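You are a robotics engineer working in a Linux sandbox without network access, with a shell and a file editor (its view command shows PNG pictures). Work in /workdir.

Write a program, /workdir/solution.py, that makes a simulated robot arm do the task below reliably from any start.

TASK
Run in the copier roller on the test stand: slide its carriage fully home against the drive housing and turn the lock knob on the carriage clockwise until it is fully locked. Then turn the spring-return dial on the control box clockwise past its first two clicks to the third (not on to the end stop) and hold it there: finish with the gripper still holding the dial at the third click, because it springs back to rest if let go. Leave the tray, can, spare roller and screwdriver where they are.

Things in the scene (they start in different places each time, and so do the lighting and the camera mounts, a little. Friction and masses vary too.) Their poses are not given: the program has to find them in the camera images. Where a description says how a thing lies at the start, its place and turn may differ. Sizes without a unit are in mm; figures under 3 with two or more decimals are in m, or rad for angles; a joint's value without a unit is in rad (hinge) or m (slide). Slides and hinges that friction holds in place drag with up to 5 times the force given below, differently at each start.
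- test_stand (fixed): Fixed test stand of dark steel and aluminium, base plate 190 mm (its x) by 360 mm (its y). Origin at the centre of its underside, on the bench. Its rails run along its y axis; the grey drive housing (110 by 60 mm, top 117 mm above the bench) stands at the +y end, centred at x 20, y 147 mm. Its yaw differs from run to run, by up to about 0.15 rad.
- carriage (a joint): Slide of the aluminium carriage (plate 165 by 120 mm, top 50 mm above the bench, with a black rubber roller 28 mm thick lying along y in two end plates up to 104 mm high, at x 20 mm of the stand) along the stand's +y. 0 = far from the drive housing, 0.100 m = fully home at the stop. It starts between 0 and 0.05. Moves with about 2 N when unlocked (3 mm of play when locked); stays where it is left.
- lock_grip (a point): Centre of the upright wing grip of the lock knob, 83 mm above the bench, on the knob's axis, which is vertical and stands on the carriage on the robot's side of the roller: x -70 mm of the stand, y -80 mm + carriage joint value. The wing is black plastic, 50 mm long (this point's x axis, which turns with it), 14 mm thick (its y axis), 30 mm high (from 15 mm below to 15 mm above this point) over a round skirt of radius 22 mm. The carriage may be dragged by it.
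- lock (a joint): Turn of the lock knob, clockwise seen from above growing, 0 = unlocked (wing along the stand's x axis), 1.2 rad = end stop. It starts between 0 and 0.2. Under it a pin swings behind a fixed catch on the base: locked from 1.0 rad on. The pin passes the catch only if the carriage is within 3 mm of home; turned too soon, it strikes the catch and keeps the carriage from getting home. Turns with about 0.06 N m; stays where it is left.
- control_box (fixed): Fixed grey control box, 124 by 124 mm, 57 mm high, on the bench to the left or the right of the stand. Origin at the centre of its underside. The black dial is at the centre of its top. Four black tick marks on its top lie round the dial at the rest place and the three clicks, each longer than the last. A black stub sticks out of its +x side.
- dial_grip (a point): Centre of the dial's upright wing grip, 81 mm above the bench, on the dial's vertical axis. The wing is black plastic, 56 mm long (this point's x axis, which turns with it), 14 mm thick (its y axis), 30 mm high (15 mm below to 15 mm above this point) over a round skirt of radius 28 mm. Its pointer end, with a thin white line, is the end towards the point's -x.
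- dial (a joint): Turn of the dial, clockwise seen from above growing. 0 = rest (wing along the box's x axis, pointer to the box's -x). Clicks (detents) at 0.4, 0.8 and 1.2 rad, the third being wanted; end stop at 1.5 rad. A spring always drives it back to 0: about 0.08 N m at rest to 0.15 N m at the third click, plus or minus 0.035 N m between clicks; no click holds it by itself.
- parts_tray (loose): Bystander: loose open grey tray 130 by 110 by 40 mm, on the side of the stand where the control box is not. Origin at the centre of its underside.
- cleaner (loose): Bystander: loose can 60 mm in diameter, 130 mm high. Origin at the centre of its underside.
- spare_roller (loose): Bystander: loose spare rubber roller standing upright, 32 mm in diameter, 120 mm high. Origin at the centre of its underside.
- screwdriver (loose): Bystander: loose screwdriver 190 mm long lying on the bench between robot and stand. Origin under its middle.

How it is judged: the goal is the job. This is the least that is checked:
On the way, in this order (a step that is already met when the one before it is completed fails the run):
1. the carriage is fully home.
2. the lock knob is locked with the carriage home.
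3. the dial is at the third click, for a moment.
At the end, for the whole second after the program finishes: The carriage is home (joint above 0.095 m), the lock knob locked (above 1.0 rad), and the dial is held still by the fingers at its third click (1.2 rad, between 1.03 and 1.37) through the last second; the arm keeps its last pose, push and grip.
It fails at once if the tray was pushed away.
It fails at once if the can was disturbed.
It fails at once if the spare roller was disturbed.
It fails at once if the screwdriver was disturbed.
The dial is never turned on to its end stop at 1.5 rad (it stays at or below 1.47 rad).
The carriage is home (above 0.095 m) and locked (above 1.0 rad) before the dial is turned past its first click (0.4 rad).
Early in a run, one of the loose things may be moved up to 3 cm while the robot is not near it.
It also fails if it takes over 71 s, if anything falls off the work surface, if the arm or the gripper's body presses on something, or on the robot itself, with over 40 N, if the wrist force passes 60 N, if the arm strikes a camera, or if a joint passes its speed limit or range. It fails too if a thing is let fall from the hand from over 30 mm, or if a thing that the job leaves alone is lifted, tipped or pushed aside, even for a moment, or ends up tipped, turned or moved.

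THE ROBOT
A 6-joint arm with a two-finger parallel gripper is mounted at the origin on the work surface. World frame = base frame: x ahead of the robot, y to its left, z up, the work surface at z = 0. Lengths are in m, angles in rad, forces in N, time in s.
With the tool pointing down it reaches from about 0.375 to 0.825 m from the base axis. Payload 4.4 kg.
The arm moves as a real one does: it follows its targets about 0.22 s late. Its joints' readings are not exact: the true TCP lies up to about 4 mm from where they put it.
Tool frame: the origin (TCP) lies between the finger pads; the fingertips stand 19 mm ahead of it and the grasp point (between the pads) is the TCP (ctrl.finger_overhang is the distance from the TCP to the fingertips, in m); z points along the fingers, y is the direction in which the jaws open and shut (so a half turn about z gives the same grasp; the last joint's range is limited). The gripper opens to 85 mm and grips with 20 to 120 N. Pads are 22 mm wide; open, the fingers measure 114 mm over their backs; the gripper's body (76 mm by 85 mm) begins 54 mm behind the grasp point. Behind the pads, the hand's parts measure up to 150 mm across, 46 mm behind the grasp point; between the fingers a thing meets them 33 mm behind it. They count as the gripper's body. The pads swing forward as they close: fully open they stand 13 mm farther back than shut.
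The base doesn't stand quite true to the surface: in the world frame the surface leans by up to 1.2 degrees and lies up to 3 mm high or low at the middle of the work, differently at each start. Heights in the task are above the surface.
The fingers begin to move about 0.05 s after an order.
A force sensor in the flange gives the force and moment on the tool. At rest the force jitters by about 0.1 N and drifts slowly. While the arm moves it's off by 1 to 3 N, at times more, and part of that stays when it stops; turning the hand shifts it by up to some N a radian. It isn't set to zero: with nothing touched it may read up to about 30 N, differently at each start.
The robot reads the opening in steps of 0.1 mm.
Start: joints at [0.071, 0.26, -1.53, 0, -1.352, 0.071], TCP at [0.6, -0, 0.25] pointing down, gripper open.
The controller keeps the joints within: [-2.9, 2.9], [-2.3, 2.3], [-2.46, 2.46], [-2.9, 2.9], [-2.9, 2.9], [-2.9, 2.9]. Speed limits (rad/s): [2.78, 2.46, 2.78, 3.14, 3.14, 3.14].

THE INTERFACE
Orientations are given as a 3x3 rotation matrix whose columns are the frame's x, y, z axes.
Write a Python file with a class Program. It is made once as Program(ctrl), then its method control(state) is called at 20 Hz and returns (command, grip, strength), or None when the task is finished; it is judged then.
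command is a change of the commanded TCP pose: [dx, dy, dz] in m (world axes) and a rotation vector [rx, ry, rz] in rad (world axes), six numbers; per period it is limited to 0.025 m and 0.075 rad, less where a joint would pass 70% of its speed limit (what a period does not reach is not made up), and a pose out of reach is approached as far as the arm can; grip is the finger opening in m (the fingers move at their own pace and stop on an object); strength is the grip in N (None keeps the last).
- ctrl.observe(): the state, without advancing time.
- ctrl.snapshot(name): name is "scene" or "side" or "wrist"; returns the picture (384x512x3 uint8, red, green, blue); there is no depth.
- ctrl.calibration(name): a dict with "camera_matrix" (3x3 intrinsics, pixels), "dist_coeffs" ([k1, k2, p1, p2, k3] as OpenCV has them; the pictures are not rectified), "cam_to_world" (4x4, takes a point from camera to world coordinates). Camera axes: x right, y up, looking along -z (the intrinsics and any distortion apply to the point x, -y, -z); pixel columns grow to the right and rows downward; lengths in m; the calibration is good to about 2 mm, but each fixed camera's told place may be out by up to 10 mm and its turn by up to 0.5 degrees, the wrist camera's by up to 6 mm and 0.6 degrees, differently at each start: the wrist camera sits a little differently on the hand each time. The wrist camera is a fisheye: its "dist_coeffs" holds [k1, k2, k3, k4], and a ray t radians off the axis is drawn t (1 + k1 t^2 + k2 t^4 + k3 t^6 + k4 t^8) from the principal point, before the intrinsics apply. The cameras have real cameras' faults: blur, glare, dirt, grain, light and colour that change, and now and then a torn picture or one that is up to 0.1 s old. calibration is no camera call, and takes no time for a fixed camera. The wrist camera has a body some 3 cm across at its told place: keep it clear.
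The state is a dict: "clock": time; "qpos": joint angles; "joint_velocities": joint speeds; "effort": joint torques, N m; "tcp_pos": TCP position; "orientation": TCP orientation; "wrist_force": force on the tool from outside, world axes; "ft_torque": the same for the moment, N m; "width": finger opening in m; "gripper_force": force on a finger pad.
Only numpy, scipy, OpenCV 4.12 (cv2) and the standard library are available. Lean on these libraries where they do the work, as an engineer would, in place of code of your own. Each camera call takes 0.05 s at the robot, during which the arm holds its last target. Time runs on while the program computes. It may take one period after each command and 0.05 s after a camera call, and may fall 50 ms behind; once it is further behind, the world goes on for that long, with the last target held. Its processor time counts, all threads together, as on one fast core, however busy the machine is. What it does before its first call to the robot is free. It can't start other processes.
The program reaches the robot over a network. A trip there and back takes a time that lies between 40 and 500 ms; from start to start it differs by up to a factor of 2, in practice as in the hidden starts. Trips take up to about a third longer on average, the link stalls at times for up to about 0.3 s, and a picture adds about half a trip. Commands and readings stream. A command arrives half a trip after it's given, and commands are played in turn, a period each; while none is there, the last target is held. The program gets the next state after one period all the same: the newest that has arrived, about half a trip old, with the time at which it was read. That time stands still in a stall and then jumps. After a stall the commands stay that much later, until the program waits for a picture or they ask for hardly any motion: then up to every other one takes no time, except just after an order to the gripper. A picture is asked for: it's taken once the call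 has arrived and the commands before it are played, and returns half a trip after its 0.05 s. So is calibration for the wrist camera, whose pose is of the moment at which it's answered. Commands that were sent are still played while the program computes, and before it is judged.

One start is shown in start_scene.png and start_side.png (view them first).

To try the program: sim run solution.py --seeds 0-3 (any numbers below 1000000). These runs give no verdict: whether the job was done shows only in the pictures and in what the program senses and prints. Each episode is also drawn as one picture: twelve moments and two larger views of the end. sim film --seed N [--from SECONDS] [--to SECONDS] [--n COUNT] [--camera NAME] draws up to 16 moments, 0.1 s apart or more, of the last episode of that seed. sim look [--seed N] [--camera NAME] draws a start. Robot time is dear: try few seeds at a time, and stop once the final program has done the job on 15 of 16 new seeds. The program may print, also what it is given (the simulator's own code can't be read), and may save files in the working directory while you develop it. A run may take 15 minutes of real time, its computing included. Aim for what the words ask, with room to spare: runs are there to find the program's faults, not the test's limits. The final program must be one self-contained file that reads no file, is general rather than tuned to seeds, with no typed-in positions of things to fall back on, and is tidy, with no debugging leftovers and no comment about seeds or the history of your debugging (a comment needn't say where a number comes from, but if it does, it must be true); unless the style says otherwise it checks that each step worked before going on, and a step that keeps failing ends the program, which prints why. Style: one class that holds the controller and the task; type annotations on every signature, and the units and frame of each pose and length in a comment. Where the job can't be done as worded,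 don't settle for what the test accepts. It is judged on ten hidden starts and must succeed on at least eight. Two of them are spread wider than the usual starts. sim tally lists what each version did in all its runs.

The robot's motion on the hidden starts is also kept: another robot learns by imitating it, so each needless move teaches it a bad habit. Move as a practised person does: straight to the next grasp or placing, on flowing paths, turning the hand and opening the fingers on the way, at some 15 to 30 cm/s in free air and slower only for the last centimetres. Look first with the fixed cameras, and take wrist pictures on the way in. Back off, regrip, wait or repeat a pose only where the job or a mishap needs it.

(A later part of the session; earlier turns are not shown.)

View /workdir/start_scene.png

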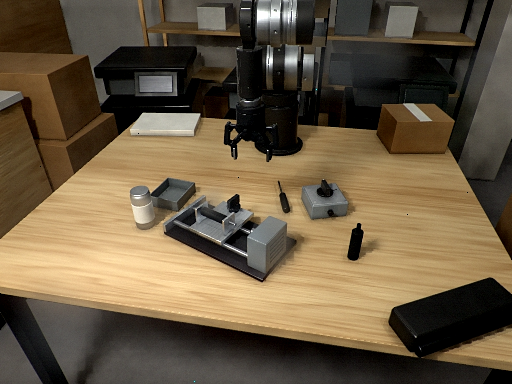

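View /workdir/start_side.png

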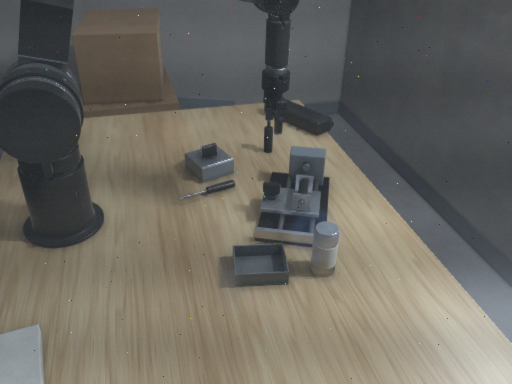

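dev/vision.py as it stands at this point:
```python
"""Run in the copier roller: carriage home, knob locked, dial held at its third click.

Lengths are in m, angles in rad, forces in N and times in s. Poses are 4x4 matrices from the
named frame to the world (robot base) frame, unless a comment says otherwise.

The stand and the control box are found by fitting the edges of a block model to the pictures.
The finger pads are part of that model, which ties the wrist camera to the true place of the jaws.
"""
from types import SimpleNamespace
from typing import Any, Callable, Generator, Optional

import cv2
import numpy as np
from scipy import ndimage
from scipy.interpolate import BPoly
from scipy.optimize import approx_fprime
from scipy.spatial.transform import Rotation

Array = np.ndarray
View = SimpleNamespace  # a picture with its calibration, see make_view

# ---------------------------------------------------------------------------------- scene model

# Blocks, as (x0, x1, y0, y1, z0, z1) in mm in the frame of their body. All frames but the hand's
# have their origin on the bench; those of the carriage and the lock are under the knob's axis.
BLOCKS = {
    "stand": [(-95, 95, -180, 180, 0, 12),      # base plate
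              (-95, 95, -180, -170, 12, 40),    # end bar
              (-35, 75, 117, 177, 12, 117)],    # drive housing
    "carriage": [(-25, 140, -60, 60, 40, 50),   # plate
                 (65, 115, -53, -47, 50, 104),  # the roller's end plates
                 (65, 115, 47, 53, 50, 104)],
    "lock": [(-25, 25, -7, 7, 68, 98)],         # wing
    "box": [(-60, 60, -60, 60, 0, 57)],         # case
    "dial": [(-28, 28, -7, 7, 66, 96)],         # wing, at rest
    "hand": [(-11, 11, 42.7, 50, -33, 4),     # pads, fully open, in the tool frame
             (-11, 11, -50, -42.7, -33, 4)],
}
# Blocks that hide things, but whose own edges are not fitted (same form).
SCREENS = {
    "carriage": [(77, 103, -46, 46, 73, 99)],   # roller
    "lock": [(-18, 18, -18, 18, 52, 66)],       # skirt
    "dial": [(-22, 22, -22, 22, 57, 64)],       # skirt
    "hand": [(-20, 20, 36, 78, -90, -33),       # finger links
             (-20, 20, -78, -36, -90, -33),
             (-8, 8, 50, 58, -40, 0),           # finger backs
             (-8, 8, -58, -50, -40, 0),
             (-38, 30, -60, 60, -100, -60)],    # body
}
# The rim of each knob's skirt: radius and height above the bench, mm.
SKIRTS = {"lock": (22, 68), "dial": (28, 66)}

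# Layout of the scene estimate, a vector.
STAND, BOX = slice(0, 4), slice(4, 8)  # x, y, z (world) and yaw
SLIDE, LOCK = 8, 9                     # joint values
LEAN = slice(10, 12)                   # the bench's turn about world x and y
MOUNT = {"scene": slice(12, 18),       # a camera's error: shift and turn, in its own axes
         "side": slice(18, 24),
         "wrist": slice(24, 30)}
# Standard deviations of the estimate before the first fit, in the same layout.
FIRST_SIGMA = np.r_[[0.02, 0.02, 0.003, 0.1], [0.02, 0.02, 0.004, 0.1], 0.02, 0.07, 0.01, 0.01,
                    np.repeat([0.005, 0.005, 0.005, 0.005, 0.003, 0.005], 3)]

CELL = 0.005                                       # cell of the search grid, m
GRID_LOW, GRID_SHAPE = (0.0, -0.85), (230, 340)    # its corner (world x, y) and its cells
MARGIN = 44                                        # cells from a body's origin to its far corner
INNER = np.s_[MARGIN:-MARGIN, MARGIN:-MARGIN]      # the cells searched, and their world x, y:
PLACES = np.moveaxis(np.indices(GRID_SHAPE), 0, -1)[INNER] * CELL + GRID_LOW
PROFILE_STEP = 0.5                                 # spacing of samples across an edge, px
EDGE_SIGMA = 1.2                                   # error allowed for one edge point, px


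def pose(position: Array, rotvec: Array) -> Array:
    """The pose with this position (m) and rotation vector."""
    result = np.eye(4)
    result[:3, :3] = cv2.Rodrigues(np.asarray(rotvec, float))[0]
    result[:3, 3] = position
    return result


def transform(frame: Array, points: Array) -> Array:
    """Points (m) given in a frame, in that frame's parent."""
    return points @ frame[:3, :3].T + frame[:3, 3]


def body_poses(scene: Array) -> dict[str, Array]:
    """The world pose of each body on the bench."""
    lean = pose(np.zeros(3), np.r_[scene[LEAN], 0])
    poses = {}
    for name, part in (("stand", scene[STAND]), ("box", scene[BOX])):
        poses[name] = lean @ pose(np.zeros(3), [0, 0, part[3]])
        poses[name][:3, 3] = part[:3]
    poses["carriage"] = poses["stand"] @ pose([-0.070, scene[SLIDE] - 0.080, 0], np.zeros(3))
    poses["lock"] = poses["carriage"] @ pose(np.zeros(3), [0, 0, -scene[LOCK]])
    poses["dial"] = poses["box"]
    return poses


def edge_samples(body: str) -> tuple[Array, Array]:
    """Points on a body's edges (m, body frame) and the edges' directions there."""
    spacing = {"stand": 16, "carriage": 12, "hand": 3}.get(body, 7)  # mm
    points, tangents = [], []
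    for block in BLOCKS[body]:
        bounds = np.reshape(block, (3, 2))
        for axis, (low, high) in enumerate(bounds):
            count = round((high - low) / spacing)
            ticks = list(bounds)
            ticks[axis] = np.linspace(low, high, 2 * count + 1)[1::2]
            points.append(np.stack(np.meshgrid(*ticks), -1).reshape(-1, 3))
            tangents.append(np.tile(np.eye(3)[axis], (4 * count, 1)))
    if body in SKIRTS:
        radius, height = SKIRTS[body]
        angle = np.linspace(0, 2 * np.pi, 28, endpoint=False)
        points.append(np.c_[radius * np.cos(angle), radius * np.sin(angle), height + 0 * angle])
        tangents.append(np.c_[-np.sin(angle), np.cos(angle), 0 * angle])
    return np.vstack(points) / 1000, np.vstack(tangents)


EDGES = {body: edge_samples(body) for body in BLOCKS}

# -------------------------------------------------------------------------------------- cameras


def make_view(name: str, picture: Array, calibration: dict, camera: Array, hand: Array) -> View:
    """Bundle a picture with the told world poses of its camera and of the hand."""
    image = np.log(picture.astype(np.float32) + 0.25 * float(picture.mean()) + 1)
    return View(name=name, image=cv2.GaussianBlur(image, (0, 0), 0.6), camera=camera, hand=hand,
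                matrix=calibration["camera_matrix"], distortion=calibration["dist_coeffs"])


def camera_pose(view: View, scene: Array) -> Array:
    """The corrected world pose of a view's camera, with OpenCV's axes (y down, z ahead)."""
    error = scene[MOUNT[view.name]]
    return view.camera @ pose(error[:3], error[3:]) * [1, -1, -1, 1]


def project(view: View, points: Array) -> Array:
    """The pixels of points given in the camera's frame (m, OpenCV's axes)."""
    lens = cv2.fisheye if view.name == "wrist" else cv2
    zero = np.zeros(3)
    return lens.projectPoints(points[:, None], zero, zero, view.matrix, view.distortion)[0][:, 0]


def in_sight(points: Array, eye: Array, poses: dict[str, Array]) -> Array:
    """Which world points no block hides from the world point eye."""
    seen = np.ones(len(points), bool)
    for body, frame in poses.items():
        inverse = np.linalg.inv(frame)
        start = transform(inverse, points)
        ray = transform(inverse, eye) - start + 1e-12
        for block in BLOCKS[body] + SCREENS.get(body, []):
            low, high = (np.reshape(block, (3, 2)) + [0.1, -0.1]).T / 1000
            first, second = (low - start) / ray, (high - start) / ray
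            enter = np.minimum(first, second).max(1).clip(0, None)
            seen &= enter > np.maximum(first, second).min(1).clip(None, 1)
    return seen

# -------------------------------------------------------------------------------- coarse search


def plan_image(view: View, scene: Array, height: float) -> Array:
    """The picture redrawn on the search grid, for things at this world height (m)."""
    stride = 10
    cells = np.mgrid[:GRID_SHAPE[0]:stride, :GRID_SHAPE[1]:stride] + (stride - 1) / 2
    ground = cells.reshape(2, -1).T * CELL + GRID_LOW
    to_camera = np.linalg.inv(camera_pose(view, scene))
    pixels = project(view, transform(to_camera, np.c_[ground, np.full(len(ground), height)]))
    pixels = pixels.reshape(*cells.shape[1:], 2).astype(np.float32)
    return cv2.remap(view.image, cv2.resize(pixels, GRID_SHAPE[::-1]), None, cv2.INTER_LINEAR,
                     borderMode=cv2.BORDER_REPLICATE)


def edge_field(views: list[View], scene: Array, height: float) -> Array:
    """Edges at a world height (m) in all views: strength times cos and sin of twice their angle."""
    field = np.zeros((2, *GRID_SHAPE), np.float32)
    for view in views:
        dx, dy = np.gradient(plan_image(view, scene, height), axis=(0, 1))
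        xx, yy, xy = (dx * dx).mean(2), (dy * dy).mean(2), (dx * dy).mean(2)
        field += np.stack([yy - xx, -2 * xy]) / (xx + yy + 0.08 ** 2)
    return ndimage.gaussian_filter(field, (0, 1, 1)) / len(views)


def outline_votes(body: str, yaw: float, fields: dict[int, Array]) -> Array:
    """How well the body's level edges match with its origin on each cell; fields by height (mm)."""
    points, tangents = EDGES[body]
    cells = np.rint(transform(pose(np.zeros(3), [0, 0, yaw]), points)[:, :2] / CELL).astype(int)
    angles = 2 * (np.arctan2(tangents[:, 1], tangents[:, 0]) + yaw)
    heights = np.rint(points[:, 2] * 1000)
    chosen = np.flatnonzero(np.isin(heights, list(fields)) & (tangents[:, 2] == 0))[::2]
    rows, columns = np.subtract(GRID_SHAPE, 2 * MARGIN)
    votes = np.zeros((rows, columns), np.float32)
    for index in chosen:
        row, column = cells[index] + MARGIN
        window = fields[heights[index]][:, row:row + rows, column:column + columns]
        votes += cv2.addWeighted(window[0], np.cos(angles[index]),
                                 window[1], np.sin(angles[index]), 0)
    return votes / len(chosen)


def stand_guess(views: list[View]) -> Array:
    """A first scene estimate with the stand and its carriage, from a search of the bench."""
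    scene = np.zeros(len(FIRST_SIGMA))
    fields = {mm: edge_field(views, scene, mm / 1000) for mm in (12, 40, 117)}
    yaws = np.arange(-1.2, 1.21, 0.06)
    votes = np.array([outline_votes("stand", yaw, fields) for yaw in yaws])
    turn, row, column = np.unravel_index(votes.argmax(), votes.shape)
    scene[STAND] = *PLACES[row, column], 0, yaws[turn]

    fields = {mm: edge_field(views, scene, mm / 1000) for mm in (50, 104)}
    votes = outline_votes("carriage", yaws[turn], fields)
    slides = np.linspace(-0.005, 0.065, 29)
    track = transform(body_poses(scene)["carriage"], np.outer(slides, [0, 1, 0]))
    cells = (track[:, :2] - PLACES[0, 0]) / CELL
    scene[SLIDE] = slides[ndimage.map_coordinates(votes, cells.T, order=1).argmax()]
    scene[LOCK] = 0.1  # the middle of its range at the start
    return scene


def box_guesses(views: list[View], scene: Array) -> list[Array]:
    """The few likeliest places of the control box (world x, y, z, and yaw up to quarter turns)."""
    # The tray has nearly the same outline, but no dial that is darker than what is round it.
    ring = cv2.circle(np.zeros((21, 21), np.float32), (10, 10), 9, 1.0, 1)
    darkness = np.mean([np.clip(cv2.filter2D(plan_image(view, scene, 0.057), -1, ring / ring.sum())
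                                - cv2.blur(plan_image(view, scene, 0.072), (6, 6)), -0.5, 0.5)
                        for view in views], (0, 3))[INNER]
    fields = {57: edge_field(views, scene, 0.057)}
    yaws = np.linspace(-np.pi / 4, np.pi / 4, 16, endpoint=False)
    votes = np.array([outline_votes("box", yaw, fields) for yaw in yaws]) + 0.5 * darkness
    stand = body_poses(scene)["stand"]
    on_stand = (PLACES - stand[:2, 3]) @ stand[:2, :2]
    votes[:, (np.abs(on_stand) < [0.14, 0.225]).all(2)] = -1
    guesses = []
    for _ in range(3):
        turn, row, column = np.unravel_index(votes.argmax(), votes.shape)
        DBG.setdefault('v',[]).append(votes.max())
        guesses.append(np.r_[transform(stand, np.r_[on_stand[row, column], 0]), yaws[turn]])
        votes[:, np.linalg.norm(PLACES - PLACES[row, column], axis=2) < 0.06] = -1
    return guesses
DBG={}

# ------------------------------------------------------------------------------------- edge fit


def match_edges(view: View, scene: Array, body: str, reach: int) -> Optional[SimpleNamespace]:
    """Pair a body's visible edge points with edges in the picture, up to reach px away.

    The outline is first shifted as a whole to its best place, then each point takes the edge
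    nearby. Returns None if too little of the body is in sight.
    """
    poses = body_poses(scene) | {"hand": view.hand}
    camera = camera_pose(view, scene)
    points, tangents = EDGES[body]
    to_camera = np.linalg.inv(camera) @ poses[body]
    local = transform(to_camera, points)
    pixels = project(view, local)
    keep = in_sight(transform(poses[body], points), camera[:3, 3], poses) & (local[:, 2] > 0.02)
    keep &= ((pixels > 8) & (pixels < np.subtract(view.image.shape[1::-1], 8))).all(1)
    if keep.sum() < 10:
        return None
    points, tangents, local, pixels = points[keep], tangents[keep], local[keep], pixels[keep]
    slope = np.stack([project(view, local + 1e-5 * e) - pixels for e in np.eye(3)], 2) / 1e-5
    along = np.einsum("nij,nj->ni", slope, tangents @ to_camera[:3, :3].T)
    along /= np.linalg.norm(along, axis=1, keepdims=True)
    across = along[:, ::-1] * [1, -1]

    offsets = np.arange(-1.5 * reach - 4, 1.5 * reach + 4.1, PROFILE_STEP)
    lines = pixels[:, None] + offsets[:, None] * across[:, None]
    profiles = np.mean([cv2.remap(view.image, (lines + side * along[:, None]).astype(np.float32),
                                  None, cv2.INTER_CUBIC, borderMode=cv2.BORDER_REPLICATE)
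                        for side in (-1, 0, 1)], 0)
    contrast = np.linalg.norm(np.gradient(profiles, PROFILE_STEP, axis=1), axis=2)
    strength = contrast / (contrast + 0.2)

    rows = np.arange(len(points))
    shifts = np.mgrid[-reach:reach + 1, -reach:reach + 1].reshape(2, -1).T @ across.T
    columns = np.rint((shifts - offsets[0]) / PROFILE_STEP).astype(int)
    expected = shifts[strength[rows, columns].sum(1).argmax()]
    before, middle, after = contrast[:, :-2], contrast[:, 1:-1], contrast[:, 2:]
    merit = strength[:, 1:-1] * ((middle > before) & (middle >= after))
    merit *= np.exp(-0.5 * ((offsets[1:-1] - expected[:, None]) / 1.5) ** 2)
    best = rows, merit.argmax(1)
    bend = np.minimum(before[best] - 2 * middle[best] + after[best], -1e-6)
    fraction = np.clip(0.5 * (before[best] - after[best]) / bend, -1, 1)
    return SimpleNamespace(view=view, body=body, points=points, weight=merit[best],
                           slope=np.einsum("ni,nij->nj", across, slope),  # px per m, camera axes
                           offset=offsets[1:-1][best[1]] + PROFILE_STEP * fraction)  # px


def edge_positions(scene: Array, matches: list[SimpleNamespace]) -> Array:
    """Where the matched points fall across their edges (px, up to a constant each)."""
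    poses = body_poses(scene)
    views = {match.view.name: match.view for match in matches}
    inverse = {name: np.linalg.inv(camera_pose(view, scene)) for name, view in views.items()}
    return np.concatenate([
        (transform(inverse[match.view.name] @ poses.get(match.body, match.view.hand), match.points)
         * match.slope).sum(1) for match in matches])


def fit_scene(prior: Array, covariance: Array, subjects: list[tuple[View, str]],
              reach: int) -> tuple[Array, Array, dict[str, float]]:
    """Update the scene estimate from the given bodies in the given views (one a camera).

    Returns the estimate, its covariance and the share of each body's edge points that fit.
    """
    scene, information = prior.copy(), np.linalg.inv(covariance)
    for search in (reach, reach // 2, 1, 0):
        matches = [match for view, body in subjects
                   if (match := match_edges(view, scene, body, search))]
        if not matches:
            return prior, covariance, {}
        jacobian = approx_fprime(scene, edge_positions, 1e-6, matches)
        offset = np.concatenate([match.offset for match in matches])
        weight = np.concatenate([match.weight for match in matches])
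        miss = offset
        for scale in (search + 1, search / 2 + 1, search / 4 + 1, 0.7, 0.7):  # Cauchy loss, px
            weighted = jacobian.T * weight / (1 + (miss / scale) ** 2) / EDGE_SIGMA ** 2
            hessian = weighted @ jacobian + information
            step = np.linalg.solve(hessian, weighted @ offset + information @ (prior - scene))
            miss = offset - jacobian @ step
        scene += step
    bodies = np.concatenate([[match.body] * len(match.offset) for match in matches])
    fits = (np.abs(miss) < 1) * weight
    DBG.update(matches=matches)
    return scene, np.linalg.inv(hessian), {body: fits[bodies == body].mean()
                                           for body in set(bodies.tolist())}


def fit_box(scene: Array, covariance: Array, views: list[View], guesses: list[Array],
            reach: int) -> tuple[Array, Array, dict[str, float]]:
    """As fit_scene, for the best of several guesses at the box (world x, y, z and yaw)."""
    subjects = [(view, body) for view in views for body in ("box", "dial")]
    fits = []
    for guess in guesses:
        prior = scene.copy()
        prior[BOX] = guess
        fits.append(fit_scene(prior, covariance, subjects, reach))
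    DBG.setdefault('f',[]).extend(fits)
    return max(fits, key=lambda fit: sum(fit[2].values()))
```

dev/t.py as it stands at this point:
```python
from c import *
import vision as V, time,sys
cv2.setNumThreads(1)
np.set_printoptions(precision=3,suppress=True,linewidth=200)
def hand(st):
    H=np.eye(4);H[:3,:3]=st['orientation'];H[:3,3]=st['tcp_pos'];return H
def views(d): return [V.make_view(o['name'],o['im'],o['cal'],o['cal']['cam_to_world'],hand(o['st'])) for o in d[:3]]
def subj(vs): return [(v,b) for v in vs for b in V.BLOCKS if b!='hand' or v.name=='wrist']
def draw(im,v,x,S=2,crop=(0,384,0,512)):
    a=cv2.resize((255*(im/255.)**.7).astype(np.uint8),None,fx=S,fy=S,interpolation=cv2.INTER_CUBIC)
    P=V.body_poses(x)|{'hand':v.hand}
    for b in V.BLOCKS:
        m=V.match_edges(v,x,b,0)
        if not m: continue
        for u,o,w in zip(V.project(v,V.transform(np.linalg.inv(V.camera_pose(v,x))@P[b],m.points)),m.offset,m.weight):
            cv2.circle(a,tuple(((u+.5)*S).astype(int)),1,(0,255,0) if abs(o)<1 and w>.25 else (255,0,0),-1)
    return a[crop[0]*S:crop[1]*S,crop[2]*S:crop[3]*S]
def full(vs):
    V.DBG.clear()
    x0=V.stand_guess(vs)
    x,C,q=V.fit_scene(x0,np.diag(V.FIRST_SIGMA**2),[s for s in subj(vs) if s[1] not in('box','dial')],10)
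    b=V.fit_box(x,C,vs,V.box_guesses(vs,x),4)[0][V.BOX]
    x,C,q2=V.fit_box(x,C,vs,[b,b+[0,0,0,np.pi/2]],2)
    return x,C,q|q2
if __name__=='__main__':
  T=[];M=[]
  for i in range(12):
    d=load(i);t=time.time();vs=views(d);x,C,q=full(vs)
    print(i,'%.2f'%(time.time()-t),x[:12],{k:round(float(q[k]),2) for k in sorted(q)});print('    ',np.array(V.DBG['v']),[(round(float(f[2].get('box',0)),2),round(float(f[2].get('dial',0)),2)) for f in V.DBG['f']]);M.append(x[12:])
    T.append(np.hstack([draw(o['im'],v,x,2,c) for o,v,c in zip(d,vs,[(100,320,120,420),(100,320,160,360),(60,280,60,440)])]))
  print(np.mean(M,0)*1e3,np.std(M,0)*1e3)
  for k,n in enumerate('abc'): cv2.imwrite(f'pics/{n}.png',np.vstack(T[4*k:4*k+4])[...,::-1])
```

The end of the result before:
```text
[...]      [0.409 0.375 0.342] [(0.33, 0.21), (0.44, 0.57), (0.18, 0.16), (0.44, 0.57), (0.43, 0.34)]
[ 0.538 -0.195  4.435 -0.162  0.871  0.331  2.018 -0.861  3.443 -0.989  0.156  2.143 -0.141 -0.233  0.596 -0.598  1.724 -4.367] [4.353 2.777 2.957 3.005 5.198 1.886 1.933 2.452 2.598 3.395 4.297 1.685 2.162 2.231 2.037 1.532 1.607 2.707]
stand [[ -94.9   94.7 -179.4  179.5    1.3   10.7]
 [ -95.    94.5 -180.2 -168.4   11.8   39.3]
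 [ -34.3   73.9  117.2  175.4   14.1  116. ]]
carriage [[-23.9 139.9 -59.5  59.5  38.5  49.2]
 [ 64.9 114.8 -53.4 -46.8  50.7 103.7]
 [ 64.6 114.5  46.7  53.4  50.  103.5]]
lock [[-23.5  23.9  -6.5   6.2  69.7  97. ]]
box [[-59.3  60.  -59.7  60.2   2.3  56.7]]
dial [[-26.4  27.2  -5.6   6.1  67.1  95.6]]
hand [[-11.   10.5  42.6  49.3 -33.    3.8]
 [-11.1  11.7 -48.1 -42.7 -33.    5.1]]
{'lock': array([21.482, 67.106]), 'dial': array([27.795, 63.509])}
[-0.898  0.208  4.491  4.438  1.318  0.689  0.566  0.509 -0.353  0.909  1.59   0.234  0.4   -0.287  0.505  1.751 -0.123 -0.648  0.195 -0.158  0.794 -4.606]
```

```bash
cd /workdir; python3 - <<'E'
s=open('dev/vision.py').read()
a=s.index('BLOCKS = {');b=s.index('# Blocks that hide')
s=s[:a]+'''# Sizes are as measured in pictures, where rounded edges make some parts look a little smaller.
BLOCKS = {
    "stand": [(-95, 95, -180, 180, 0, 11),      # base plate
              (-95, 95, -180, -168, 11, 40),    # end bar
              (-34.5, 74.5, 117.5, 176.5, 11, 117)],  # drive housing
    "carriage": [(-24.5, 140, -60, 60, 39, 50),  # plate
                 (65, 115, -53, -47, 50, 104),  # the roller's end plates
                 (65, 115, 47, 53, 50, 104)],
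    "lock": [(-24.3, 24.3, -6.5, 6.5, 68, 97.5)],  # wing
    "box": [(-60, 60, -60, 60, 1, 57)],         # case
    "dial": [(-27.3, 27.3, -6.5, 6.5, 66, 95.5)],  # wing, at rest
    "hand": [(-11, 11, 42.7, 49, -33, 5),       # pads, fully open, in the tool frame
             (-11, 11, -49, -42.7, -33, 5)],
}
'''+s[b:]
s=s.replace('"lock": (22, 68), "dial": (28, 66)','"lock": (21.7, 67), "dial": (27.7, 64.5)')
a=s.index('def stand_guess');b=s.index('def box_guesses')
s=s[:a]+'''def best_cells(votes: Array) -> Generator[tuple[int, ...], None, None]:
    """The (yaw, row, column) indices of the few highest separate peaks, which it erases."""
    for _ in range(4):
        turn, row, column = np.unravel_index(votes.argmax(), votes.shape)
        DBG.setdefault('v',[]).append(votes.max())
        yield turn, row, column
        votes[:, np.linalg.norm(PLACES - PLACES[row, column], axis=2) < 0.04] = -1


def stand_guesses(views: list[View]) -> list[Array]:
    """Scene estimates with the likeliest places of the stand and its carriage, the best first."""
    blank = np.zeros(len(FIRST_SIGMA))
    fields = {mm: edge_field(views, blank, mm / 1000) for mm in (11, 40, 50, 117)}
    yaws, slides = np.arange(-1.08, 1.09, 0.06), np.arange(0, 0.061, 0.0075)
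    votes = np.empty((len(yaws), len(slides), *PLACES.shape[:2]), np.float32)
    for turn, yaw in enumerate(yaws):
        stand, carriage = (outline_votes(body, yaw, fields) for body in ("stand", "carriage"))
        track = transform(pose(np.zeros(3), [0, 0, yaw]), KNOB + np.outer(slides, [0, 1, 0]))
        for index, cells in enumerate(np.rint(track[:, :2] / CELL).astype(int)):
            votes[turn, index] = stand + 0.7 * np.roll(carriage, -cells, (0, 1))
    guesses = []
    for turn, row, column in best_cells(votes.max(1)):
        guess = blank.copy()
        guess[STAND] = *PLACES[row, column], 0, yaws[turn]
        guess[SLIDE] = slides[votes[turn, :, row, column].argmax()]
        guess[LOCK] = 0.1  # the middle of its range at the start
        guesses.append(guess)
    return guesses


'''+s[b:]
a=s.index('    guesses = []\n    for _ in range(3)');b=s.index('DBG={}')
s=s[:a]+'''    guesses = []
    for turn, row, column in best_cells(votes):
        guess = scene.copy()
        guess[BOX] = *transform(stand, np.r_[on_stand[row, column], 0]), yaws[turn]
        guesses += quarter_turns(guess)
    return guesses


def quarter_turns(scene: Array) -> list[Array]:
    """The estimate and its twin: the box is square, so only the dial's wing tells them apart."""
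    twin = scene.copy()
    twin[BOX] += [0, 0, 0, -np.copysign(np.pi / 2, scene[BOX][3])]
    return [scene, twin]
'''+s[b:]
s=s.replace('"""The few likeliest places of the control box (world x, y, z, and yaw up to quarter turns)."""','"""Scene estimates with the likeliest places of the control box, the best first."""')
s=s.replace('pose([-0.070, scene[SLIDE] - 0.080, 0], np.zeros(3))','pose(KNOB + [0, scene[SLIDE], 0], np.zeros(3))')
s=s.replace('\n# Layout of the scene','KNOB = np.array([-0.070, -0.080, 0])  # foot of the knob\'s axis at slide 0, m, stand frame\n\n# Layout of the scene')
s=s[:s.index('\n\ndef fit_box')]
open('dev/vision.py','w').write(s)
s=open('dev/t.py').read()
a=s.index('    x0=V.stand_guess');b=s.index('    return x,C,q|q2')
s=s[:a]+'''    def best(G,C,S,r):
        F=[V.fit_scene(g,C,S,r) for g in G];V.DBG.setdefault('f',[]).extend(F);return max(F,key=lambda f:sum(f[2].values()))
    x,C,q=best(V.stand_guesses(vs),np.diag(V.FIRST_SIGMA**2),[s for s in subj(vs) if s[1] not in('box','dial')],10)
    x,C,q2=best(V.box_guesses(vs,x),C,[s for s in subj(vs) if s[1] in('box','dial')],4)
'''+s[b:]
s=s.replace("[(round(float(f[2].get('box',0)),2),round(float(f[2].get('dial',0)),2)) for f in V.DBG['f']]","np.array([np.mean(list(f[2].values())) for f in V.DBG['f']])")
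open('dev/t.py','w').write(s)
E
export OMP_NUM_THREADS=1; python3 dev/t.py
```

```text
0 1.10 [ 0.618  0.082  0.003  0.355  0.551 -0.292 -0.004  0.084  0.019  0.187  0.012  0.003] {'box': 0.49, 'carriage': 0.55, 'dial': 0.56, 'hand': 0.67, 'lock': 0.67, 'stand': 0.62}
     [0.447 0.348 0.302 0.286 0.535 0.48  0.301 0.299] [0.627 0.536 0.323 0.299 0.522 0.428 0.285 0.276 0.155 0.168 0.211 0.222]
1 1.08 [ 0.511  0.147 -0.001  0.386  0.564 -0.33  -0.004  0.088  0.036  0.135  0.005  0.013] {'box': 0.52, 'carriage': 0.57, 'dial': 0.52, 'hand': 0.57, 'lock': 0.51, 'stand': 0.57}
     [0.288 0.268 0.265 0.261 0.594 0.378 0.347 0.302] [0.553 0.271 0.272 0.259 0.523 0.41  0.219 0.227 0.225 0.212 0.206 0.22 ]
2 1.07 [ 0.683  0.024 -0.001 -0.14   0.48  -0.289 -0.006 -0.025  0.046  0.072  0.009 -0.001] {'box': 0.55, 'carriage': 0.6, 'dial': 0.58, 'hand': 0.58, 'lock': 0.6, 'stand': 0.62}
     [0.526 0.348 0.32  0.285 0.533 0.39  0.314 0.313] [0.6   0.283 0.417 0.289 0.566 0.454 0.249 0.255 0.188 0.164 0.172 0.155]
3 1.02 [ 0.622  0.076 -0.001  0.061  0.545 -0.301 -0.005  0.64   0.043  0.069 -0.001 -0.014] {'box': 0.55, 'carriage': 0.62, 'dial': 0.64, 'hand': 0.65, 'lock': 0.69, 'stand': 0.63}
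     [0.378 0.298 0.27  0.264 0.558 0.357 0.297 0.295] [0.648 0.429 0.369 0.267 0.594 0.467 0.207 0.213 0.173 0.199 0.134 0.147]
4 1.02 [ 0.661 -0.051 -0.001  0.141  0.461 -0.27   0.001 -0.036  0.024  0.079  0.001  0.008] {'box': 0.52, 'carriage': 0.58, 'dial': 0.61, 'hand': 0.59, 'lock': 0.59, 'stand': 0.59}
     [0.414 0.292 0.287 0.263 0.543 0.351 0.292 0.289] [0.588 0.294 0.312 0.268 0.564 0.423 0.16  0.174 0.201 0.189 0.263 0.274]
5 1.01 [ 0.704 -0.039 -0.003 -0.299  0.452  0.304  0.001 -0.62   0.043  0.039  0.014  0.001] {'box': 0.6, 'carriage': 0.58, 'dial': 0.56, 'hand': 0.66, 'lock': 0.61, 'stand': 0.61}
     [0.4   0.312 0.289 0.269 0.484 0.443 0.413 0.362] [0.617 0.35  0.344 0.343 0.498 0.582 0.215 0.183 0.165 0.174 0.175 0.212]
6 1.04 [ 0.614  0.001  0.001  0.358  0.491  0.423  0.003 -0.081  0.027  0.039  0.004  0.007] {'box': 0.52, 'carriage': 0.57, 'dial': 0.56, 'hand': 0.39, 'lock': 0.55, 'stand': 0.59}
     [0.486 0.307 0.266 0.256 0.538 0.346 0.286 0.282] [0.525 0.255 0.187 0.37  0.539 0.393 0.264 0.243 0.179 0.175 0.182 0.197]
7 1.03 [ 0.5    0.109  0.001 -0.186  0.569 -0.391 -0.006  0.109  0.025  0.097  0.007 -0.003] {'box': 0.46, 'carriage': 0.57, 'dial': 0.53, 'hand': 0.64, 'lock': 0.61, 'stand': 0.64}
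     [0.437 0.304 0.295 0.28  0.536 0.347 0.335 0.31 ] [0.614 0.483 0.323 0.316 0.498 0.375 0.248 0.305 0.159 0.168 0.205 0.181]
8 1.07 [ 0.515 -0.006 -0.002 -0.307  0.493  0.308 -0.004  0.084  0.007  0.063 -0.002  0.006] {'box': 0.47, 'carriage': 0.52, 'dial': 0.58, 'hand': 0.55, 'lock': 0.6, 'stand': 0.61}
     [0.315 0.301 0.283 0.276 0.489 0.382 0.333 0.328] [0.315 0.569 0.301 0.32  0.527 0.389 0.216 0.218 0.159 0.184 0.18  0.149]
9 1.12 [ 0.708 -0.085 -0.003 -0.362  0.422  0.452 -0.003  0.273  0.046  0.107 -0.004  0.01 ] {'box': 0.51, 'carriage': 0.56, 'dial': 0.57, 'hand': 0.63, 'lock': 0.54, 'stand': 0.59}
     [0.322 0.289 0.259 0.248 0.593 0.382 0.353 0.339] [0.579 0.299 0.281 0.307 0.541 0.423 0.14  0.127 0.133 0.131 0.169 0.15 ]
10 1.04 [ 0.581 -0.045 -0.001 -0.034  0.432 -0.383 -0.003 -0.196  0.015  0.095  0.005  0.009] {'box': 0.52, 'carriage': 0.6, 'dial': 0.51, 'hand': 0.71, 'lock': 0.55, 'stand': 0.6}
     [0.456 0.293 0.255 0.25  0.544 0.36  0.346 0.301] [0.612 0.323 0.295 0.277 0.516 0.399 0.249 0.279 0.166 0.159 0.181 0.179]
11 1.04 [ 0.489  0.096 -0.004  0.     0.556  0.386 -0.008 -0.442  0.03   0.05  -0.006 -0.004] {'box': 0.44, 'carriage': 0.59, 'dial': 0.6, 'hand': 0.61, 'lock': 0.59, 'stand': 0.6}
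     [0.543 0.314 0.308 0.276 0.404 0.37  0.336 0.3  ] [0.598 0.491 0.298 0.349 0.259 0.244 0.52  0.387 0.18  0.189 0.196 0.182]
[ 1.322 -0.117  3.374 -0.258 -0.49   0.435  1.43   0.036  3.471 -0.237  0.875  2.006 -0.12   0.124  0.323 -0.046  1.292 -4.274] [1.841 2.908 2.508 3.031 2.864 1.746 2.073 2.586 2.515 2.955 2.685 1.575 2.096 2.874 1.96  1.897 1.962 3.167]
```

```bash
cd /workdir; cat > dev/tune.py <<'E'
from t import *
from scipy import ndimage
VS=[views(load(i)) for i in range(12)];X=[full(v)[0] for v in VS]
bc=V.best_cells
def spy(v): V.DBG['vv']=v.max(0).copy(); return bc(v)
V.best_cells=spy
for c,s,hp in [(.08,1,0),(.08,1,4),(.08,1.5,4),(.08,1.5,8),(.13,1,0),(.13,1,4),(.13,1.5,4),(.13,1.5,8),(.2,1,4),(.05,1,4),(.13,2,8)]:
    def ef(views,scene,h):
        f=0
        for view in views:
            dx,dy=np.gradient(V.plan_image(view,scene,h),axis=(0,1));xx,yy,xy=(dx*dx).mean(2),(dy*dy).mean(2),(dx*dy).mean(2)
            f=f+np.stack([yy-xx,-2*xy])/(xx+yy+c*c)
        return (ndimage.gaussian_filter(f,(0,s,s))-(ndimage.gaussian_filter(f,(0,hp,hp)) if hp else 0))/len(views)
    V.edge_field=ef
    for nv in (3,2):
        r=[]
        for vs,x in zip(VS,X):
            V.stand_guesses(vs[:nv]);v=V.DBG['vv'];d=np.linalg.norm(V.PLACES-x[:2],axis=2);r.append(v[d<.02].max()/v[d>.04].max())
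        print(c,s,hp,nv,np.round(r,2))
E
export OMP_NUM_THREADS=1; python3 dev/tune.py
```

View /workdir/pics/b.png

```text
0.08 1 0 3 [1.24 1.05 1.51 1.2  1.36 1.28 1.58 1.44 0.95 1.12 1.55 1.7 ]
0.08 1 0 2 [1.26 1.07 1.35 1.16 1.37 1.13 1.74 1.3  0.97 1.08 1.56 1.53]
0.08 1 4 3 [1.27 1.   1.57 1.29 1.34 1.28 1.91 1.42 1.27 1.01 1.48 1.73]
0.08 1 4 2 [1.34 0.85 1.39 1.05 1.35 1.18 1.81 1.23 1.37 0.86 1.45 1.62]
0.08 1.5 4 3 [1.29 1.01 1.65 1.4  1.4  1.33 1.79 1.47 1.32 1.11 1.63 1.69]
0.08 1.5 4 2 [1.3  0.9  1.42 1.1  1.41 1.19 1.74 1.2  1.46 0.86 1.4  1.61]
0.08 1.5 8 3 [1.23 1.12 1.67 1.31 1.39 1.48 1.52 1.51 1.4  1.35 1.64 1.78]
0.08 1.5 8 2 [1.26 1.11 1.53 1.29 1.44 1.23 1.67 1.26 1.5  1.01 1.46 1.61]
0.13 1 0 3 [1.35 0.94 1.58 1.29 1.34 1.27 1.64 1.52 0.94 1.1  1.5  1.71]
0.13 1 0 2 [1.35 1.   1.41 1.25 1.41 1.11 1.78 1.34 0.94 1.02 1.56 1.59]
0.13 1 4 3 [1.39 0.98 1.53 1.32 1.3  1.27 1.8  1.44 1.18 1.05 1.34 1.59]
0.13 1 4 2 [1.43 0.9  1.37 1.06 1.37 1.2  1.82 1.25 1.31 0.89 1.31 1.43]
0.13 1.5 4 3 [1.43 0.99 1.6  1.46 1.37 1.33 1.75 1.48 1.3  1.13 1.49 1.56]
0.13 1.5 4 2 [1.39 0.96 1.41 1.12 1.46 1.21 1.77 1.27 1.41 0.89 1.42 1.43]
0.13 1.5 8 3 [1.35 1.05 1.74 1.4  1.38 1.48 1.6  1.6  1.4  1.34 1.61 1.65]
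0.13 1.5 8 2 [1.35 1.11 1.52 1.29 1.45 1.25 1.72 1.34 1.49 1.02 1.47 1.55]
0.2 1 4 3 [1.47 0.97 1.48 1.42 1.28 1.27 1.66 1.39 1.11 1.1  1.23 1.44]
0.2 1 4 2 [1.38 0.88 1.26 1.12 1.36 1.16 1.74 1.3  1.18 0.93 1.13 1.24]
0.05 1 4 3 [1.15 1.03 1.59 1.27 1.37 1.29 1.94 1.42 1.27 1.02 1.6  1.85]
0.05 1 4 2 [1.23 0.8  1.37 1.07 1.31 1.14 1.79 1.18 1.38 0.85 1.38 1.67]
0.13 2 8 3 [1.34 1.09 1.71 1.37 1.37 1.51 1.52 1.63 1.43 1.44 1.57 1.63]
0.13 2 8 2 [1.35 1.19 1.53 1.34 1.39 1.27 1.68 1.35 1.47 1.07 1.45 1.61]
```

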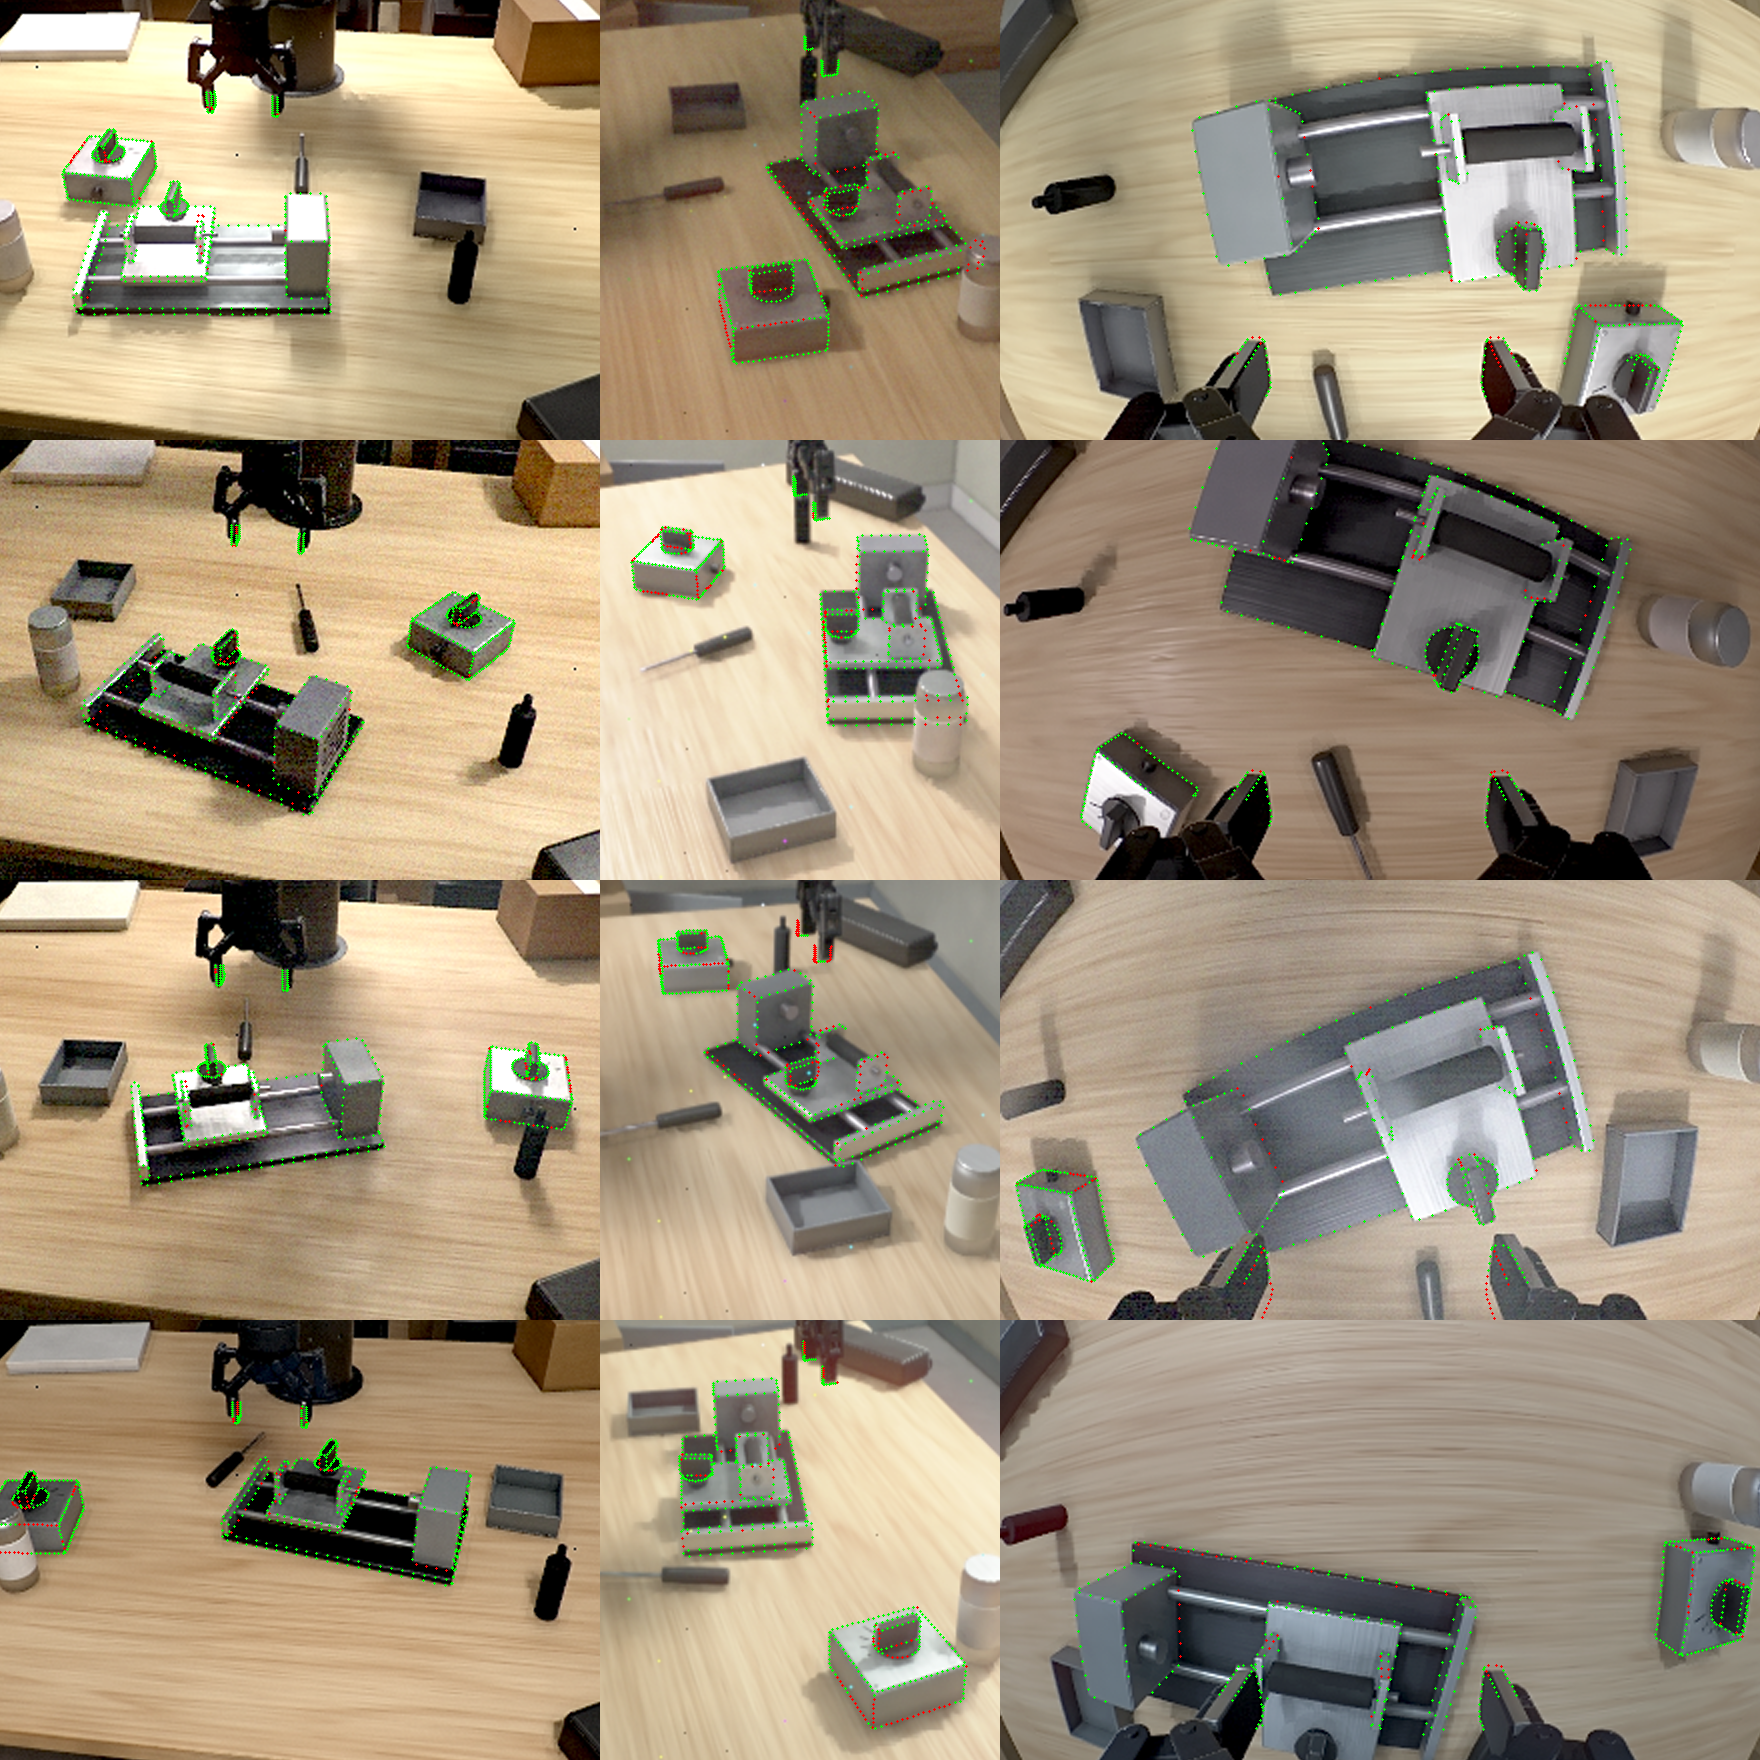

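```bash
cd /workdir; python3 - <<'E'
s=open('dev/vision.py').read()
s=s.replace('''(xx + yy + 0.08 ** 2)
    return ndimage.gaussian_filter(field, (0, 1, 1)) / len(views)''','''(xx + yy + 0.12 ** 2) / len(views)
    # The narrow blur allows for the cameras' errors; taking off the wide one removes wood grain.
    return np.stack([cv2.GaussianBlur(part, (0, 0), 1.8) - cv2.GaussianBlur(part, (0, 0), 8)
                     for part in field])''').replace('from scipy import ndimage\n','')
s=s.replace('+ 0.5 * darkness','+ 0.3 * darkness').replace('-33, 5)','-33, 3.5)')
s=s.replace('''    offsets = np.arange(-1.5 * reach - 4, 1.5 * reach + 4.1, PROFILE_STEP)
''','''    slope = np.einsum("ni,nij->nj", across, slope)  # px across the edge per m, camera axes

    span = slice(-reach, reach + 1)
    if body == "hand":  # so near the lens that the camera's error changes its shape as well
        steps = np.mgrid[span, span, span].reshape(3, -1).T
        shifts = 0.0007 * steps[np.linalg.norm(steps, axis=1) <= reach] @ slope.T
    else:
        shifts = np.mgrid[span, span].reshape(2, -1).T @ across.T
    extent = np.ceil(np.abs(shifts).max()) + 4
    offsets = np.arange(-extent, extent + 0.1, PROFILE_STEP)
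''').replace('''[1, -1]

    slope = np.einsum''','''[1, -1]
    slope = np.einsum''')
s=s.replace('''    shifts = np.mgrid[-reach:reach + 1, -reach:reach + 1].reshape(2, -1).T @ across.T
''','')
s=s.replace('''weight=merit[best],
                           slope=np.einsum("ni,nij->nj", across, slope),  # px per m, camera axes
''','''weight=merit[best], slope=slope,
''')
open('dev/vision.py','w').write(s)
E
sed -i 's/;M.append(x\[12:\])/;M.append(x[12:]);print("      ",x[24:]*1e3)/' dev/t.py
export OMP_NUM_THREADS=1; python3 dev/t.py
```

```text
0 1.14 [ 0.618  0.082  0.004  0.355  0.551 -0.292 -0.003  0.084  0.019  0.187  0.012  0.003] {'box': 0.49, 'carriage': 0.55, 'dial': 0.56, 'hand': 0.65, 'lock': 0.67, 'stand': 0.62}
     [0.266 0.194 0.16  0.16  0.288 0.284 0.166 0.165] [0.622 0.536 0.31  0.33  0.299 0.277 0.522 0.426 0.135 0.173 0.213 0.228]
       [-1.952  1.69   0.052 -2.056  0.786 -7.842]
1 1.10 [ 0.511  0.147 -0.     0.386  0.564 -0.33  -0.003  0.087  0.036  0.136  0.005  0.013] {'box': 0.52, 'carriage': 0.57, 'dial': 0.52, 'hand': 0.59, 'lock': 0.51, 'stand': 0.56}
     [0.165 0.153 0.137 0.125 0.312 0.242 0.18  0.178] [0.556 0.268 0.265 0.251 0.521 0.411 0.201 0.254 0.208 0.205 0.171 0.179]
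       [ 3.906  0.804  0.41   0.832  1.332 -7.29 ]
2 1.07 [ 0.684  0.024  0.    -0.14   0.48  -0.289 -0.005 -0.025  0.046  0.072  0.009 -0.   ] {'box': 0.55, 'carriage': 0.6, 'dial': 0.58, 'hand': 0.59, 'lock': 0.6, 'stand': 0.62}
     [0.333 0.193 0.192 0.183 0.298 0.246 0.185 0.182] [0.603 0.301 0.297 0.337 0.566 0.456 0.247 0.256 0.157 0.141 0.195 0.162]
       [-0.735  1.98   2.87   0.388  4.009 -0.354]
3 1.06 [ 0.622  0.076 -0.     0.061  0.545 -0.301 -0.004  0.64   0.043  0.07  -0.    -0.014] {'box': 0.55, 'carriage': 0.62, 'dial': 0.64, 'hand': 0.61, 'lock': 0.69, 'stand': 0.63}
     [0.246 0.18  0.152 0.147 0.314 0.196 0.177 0.176] [0.64  0.435 0.306 0.355 0.594 0.467 0.206 0.183 0.207 0.183 0.171 0.198]
       [-0.85  -1.466 -1.288 -0.557 -1.794 -4.138]
4 1.05 [ 0.661 -0.051 -0.     0.141  0.461 -0.27   0.001 -0.038  0.024  0.079  0.001  0.008] {'box': 0.51, 'carriage': 0.58, 'dial': 0.61, 'hand': 0.61, 'lock': 0.58, 'stand': 0.59}
     [0.256 0.156 0.152 0.142 0.276 0.183 0.178 0.168] [0.59  0.286 0.473 0.309 0.562 0.425 0.16  0.178 0.27  0.276 0.194 0.19 ]
       [-0.27  -3.371  3.789  0.021  2.872 -6.179]
5 1.07 [ 0.704 -0.039 -0.002 -0.299  0.452  0.303  0.003 -0.62   0.043  0.04   0.014  0.002] {'box': 0.6, 'carriage': 0.59, 'dial': 0.56, 'hand': 0.64, 'lock': 0.61, 'stand': 0.61}
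     [0.265 0.177 0.163 0.136 0.28  0.259 0.255 0.222] [0.611 0.37  0.525 0.339 0.498 0.581 0.214 0.191 0.17  0.177 0.171 0.21 ]
       [-1.789 -6.098  2.114 -2.032  0.153 -2.858]
6 0.97 [ 0.606  0.001  0.002  0.358  0.483  0.424  0.004 -0.079  0.027  0.039  0.004  0.008] {'box': 0.51, 'carriage': 0.57, 'dial': 0.58, 'hand': 0.51, 'lock': 0.56, 'stand': 0.59}
     [0.281 0.183 0.166 0.154 0.279 0.212 0.159 0.157] [0.559 0.294 0.387 0.416 0.545 0.407 0.244 0.241 0.184 0.155 0.153 0.152]
       [-2.257 -1.374 -2.466  3.388 -1.112 -7.223]
7 1.01 [ 0.5    0.109  0.002 -0.186  0.569 -0.391 -0.005  0.109  0.025  0.096  0.007 -0.003] {'box': 0.46, 'carriage': 0.57, 'dial': 0.53, 'hand': 0.66, 'lock': 0.61, 'stand': 0.64}
     [0.262 0.17  0.164 0.151 0.304 0.212 0.208 0.177] [0.618 0.453 0.302 0.307 0.498 0.374 0.148 0.133 0.298 0.317 0.206 0.18 ]
       [ 1.734 -1.412 -0.425  0.256  2.202 -7.797]
8 1.00 [ 0.514 -0.006 -0.001 -0.307  0.492  0.309 -0.003  0.083  0.007  0.065 -0.002  0.006] {'box': 0.47, 'carriage': 0.52, 'dial': 0.56, 'hand': 0.51, 'lock': 0.62, 'stand': 0.61}
     [0.188 0.131 0.13  0.129 0.253 0.219 0.182 0.173] [0.564 0.235 0.33  0.269 0.515 0.385 0.215 0.214 0.185 0.14  0.203 0.183]
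       [ 1.405 -1.038  0.335  1.35  -0.359  0.848]
9 0.98 [ 0.707 -0.085 -0.002 -0.362  0.422  0.452 -0.002  0.273  0.046  0.107 -0.004  0.01 ] {'box': 0.51, 'carriage': 0.56, 'dial': 0.57, 'hand': 0.63, 'lock': 0.54, 'stand': 0.59}
     [0.213 0.151 0.139 0.126 0.298 0.235 0.209 0.193] [0.579 0.3   0.297 0.269 0.539 0.427 0.132 0.133 0.124 0.121 0.163 0.176]
       [-2.142 -1.22  -0.3   -3.782  4.395 -2.726]
10 0.97 [ 0.581 -0.045 -0.    -0.034  0.432 -0.383 -0.002 -0.196  0.015  0.094  0.005  0.009] {'box': 0.52, 'carriage': 0.6, 'dial': 0.51, 'hand': 0.71, 'lock': 0.55, 'stand': 0.6}
     [0.276 0.175 0.156 0.141 0.29  0.233 0.169 0.168] [0.614 0.341 0.417 0.275 0.512 0.392 0.28  0.291 0.167 0.162 0.178 0.181]
       [ 3.637  0.46   4.563 -0.511  1.024 -5.576]
11 0.99 [ 0.488  0.096 -0.004  0.     0.556  0.386 -0.007 -0.442  0.03   0.061 -0.006 -0.004] {'box': 0.44, 'carriage': 0.59, 'dial': 0.6, 'hand': 0.6, 'lock': 0.59, 'stand': 0.61}
     [0.302 0.182 0.159 0.15  0.248 0.207 0.179 0.179] [0.6   0.417 0.301 0.491 0.271 0.26  0.521 0.392 0.177 0.192 0.193 0.169]
       [-1.972  1.008  4.121 -0.719  3.326 -0.062]
[ 1.405  0.444  3.348  0.297 -0.546  0.533  1.203  0.299  3.602  0.06   1.212  1.946 -0.107 -0.836  1.148 -0.285  1.403 -4.267] [1.824 2.904 2.84  3.099 2.925 1.829 1.914 2.641 2.494 2.973 3.01  1.61  2.146 2.187 2.186 1.756 1.914 3.055]
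```

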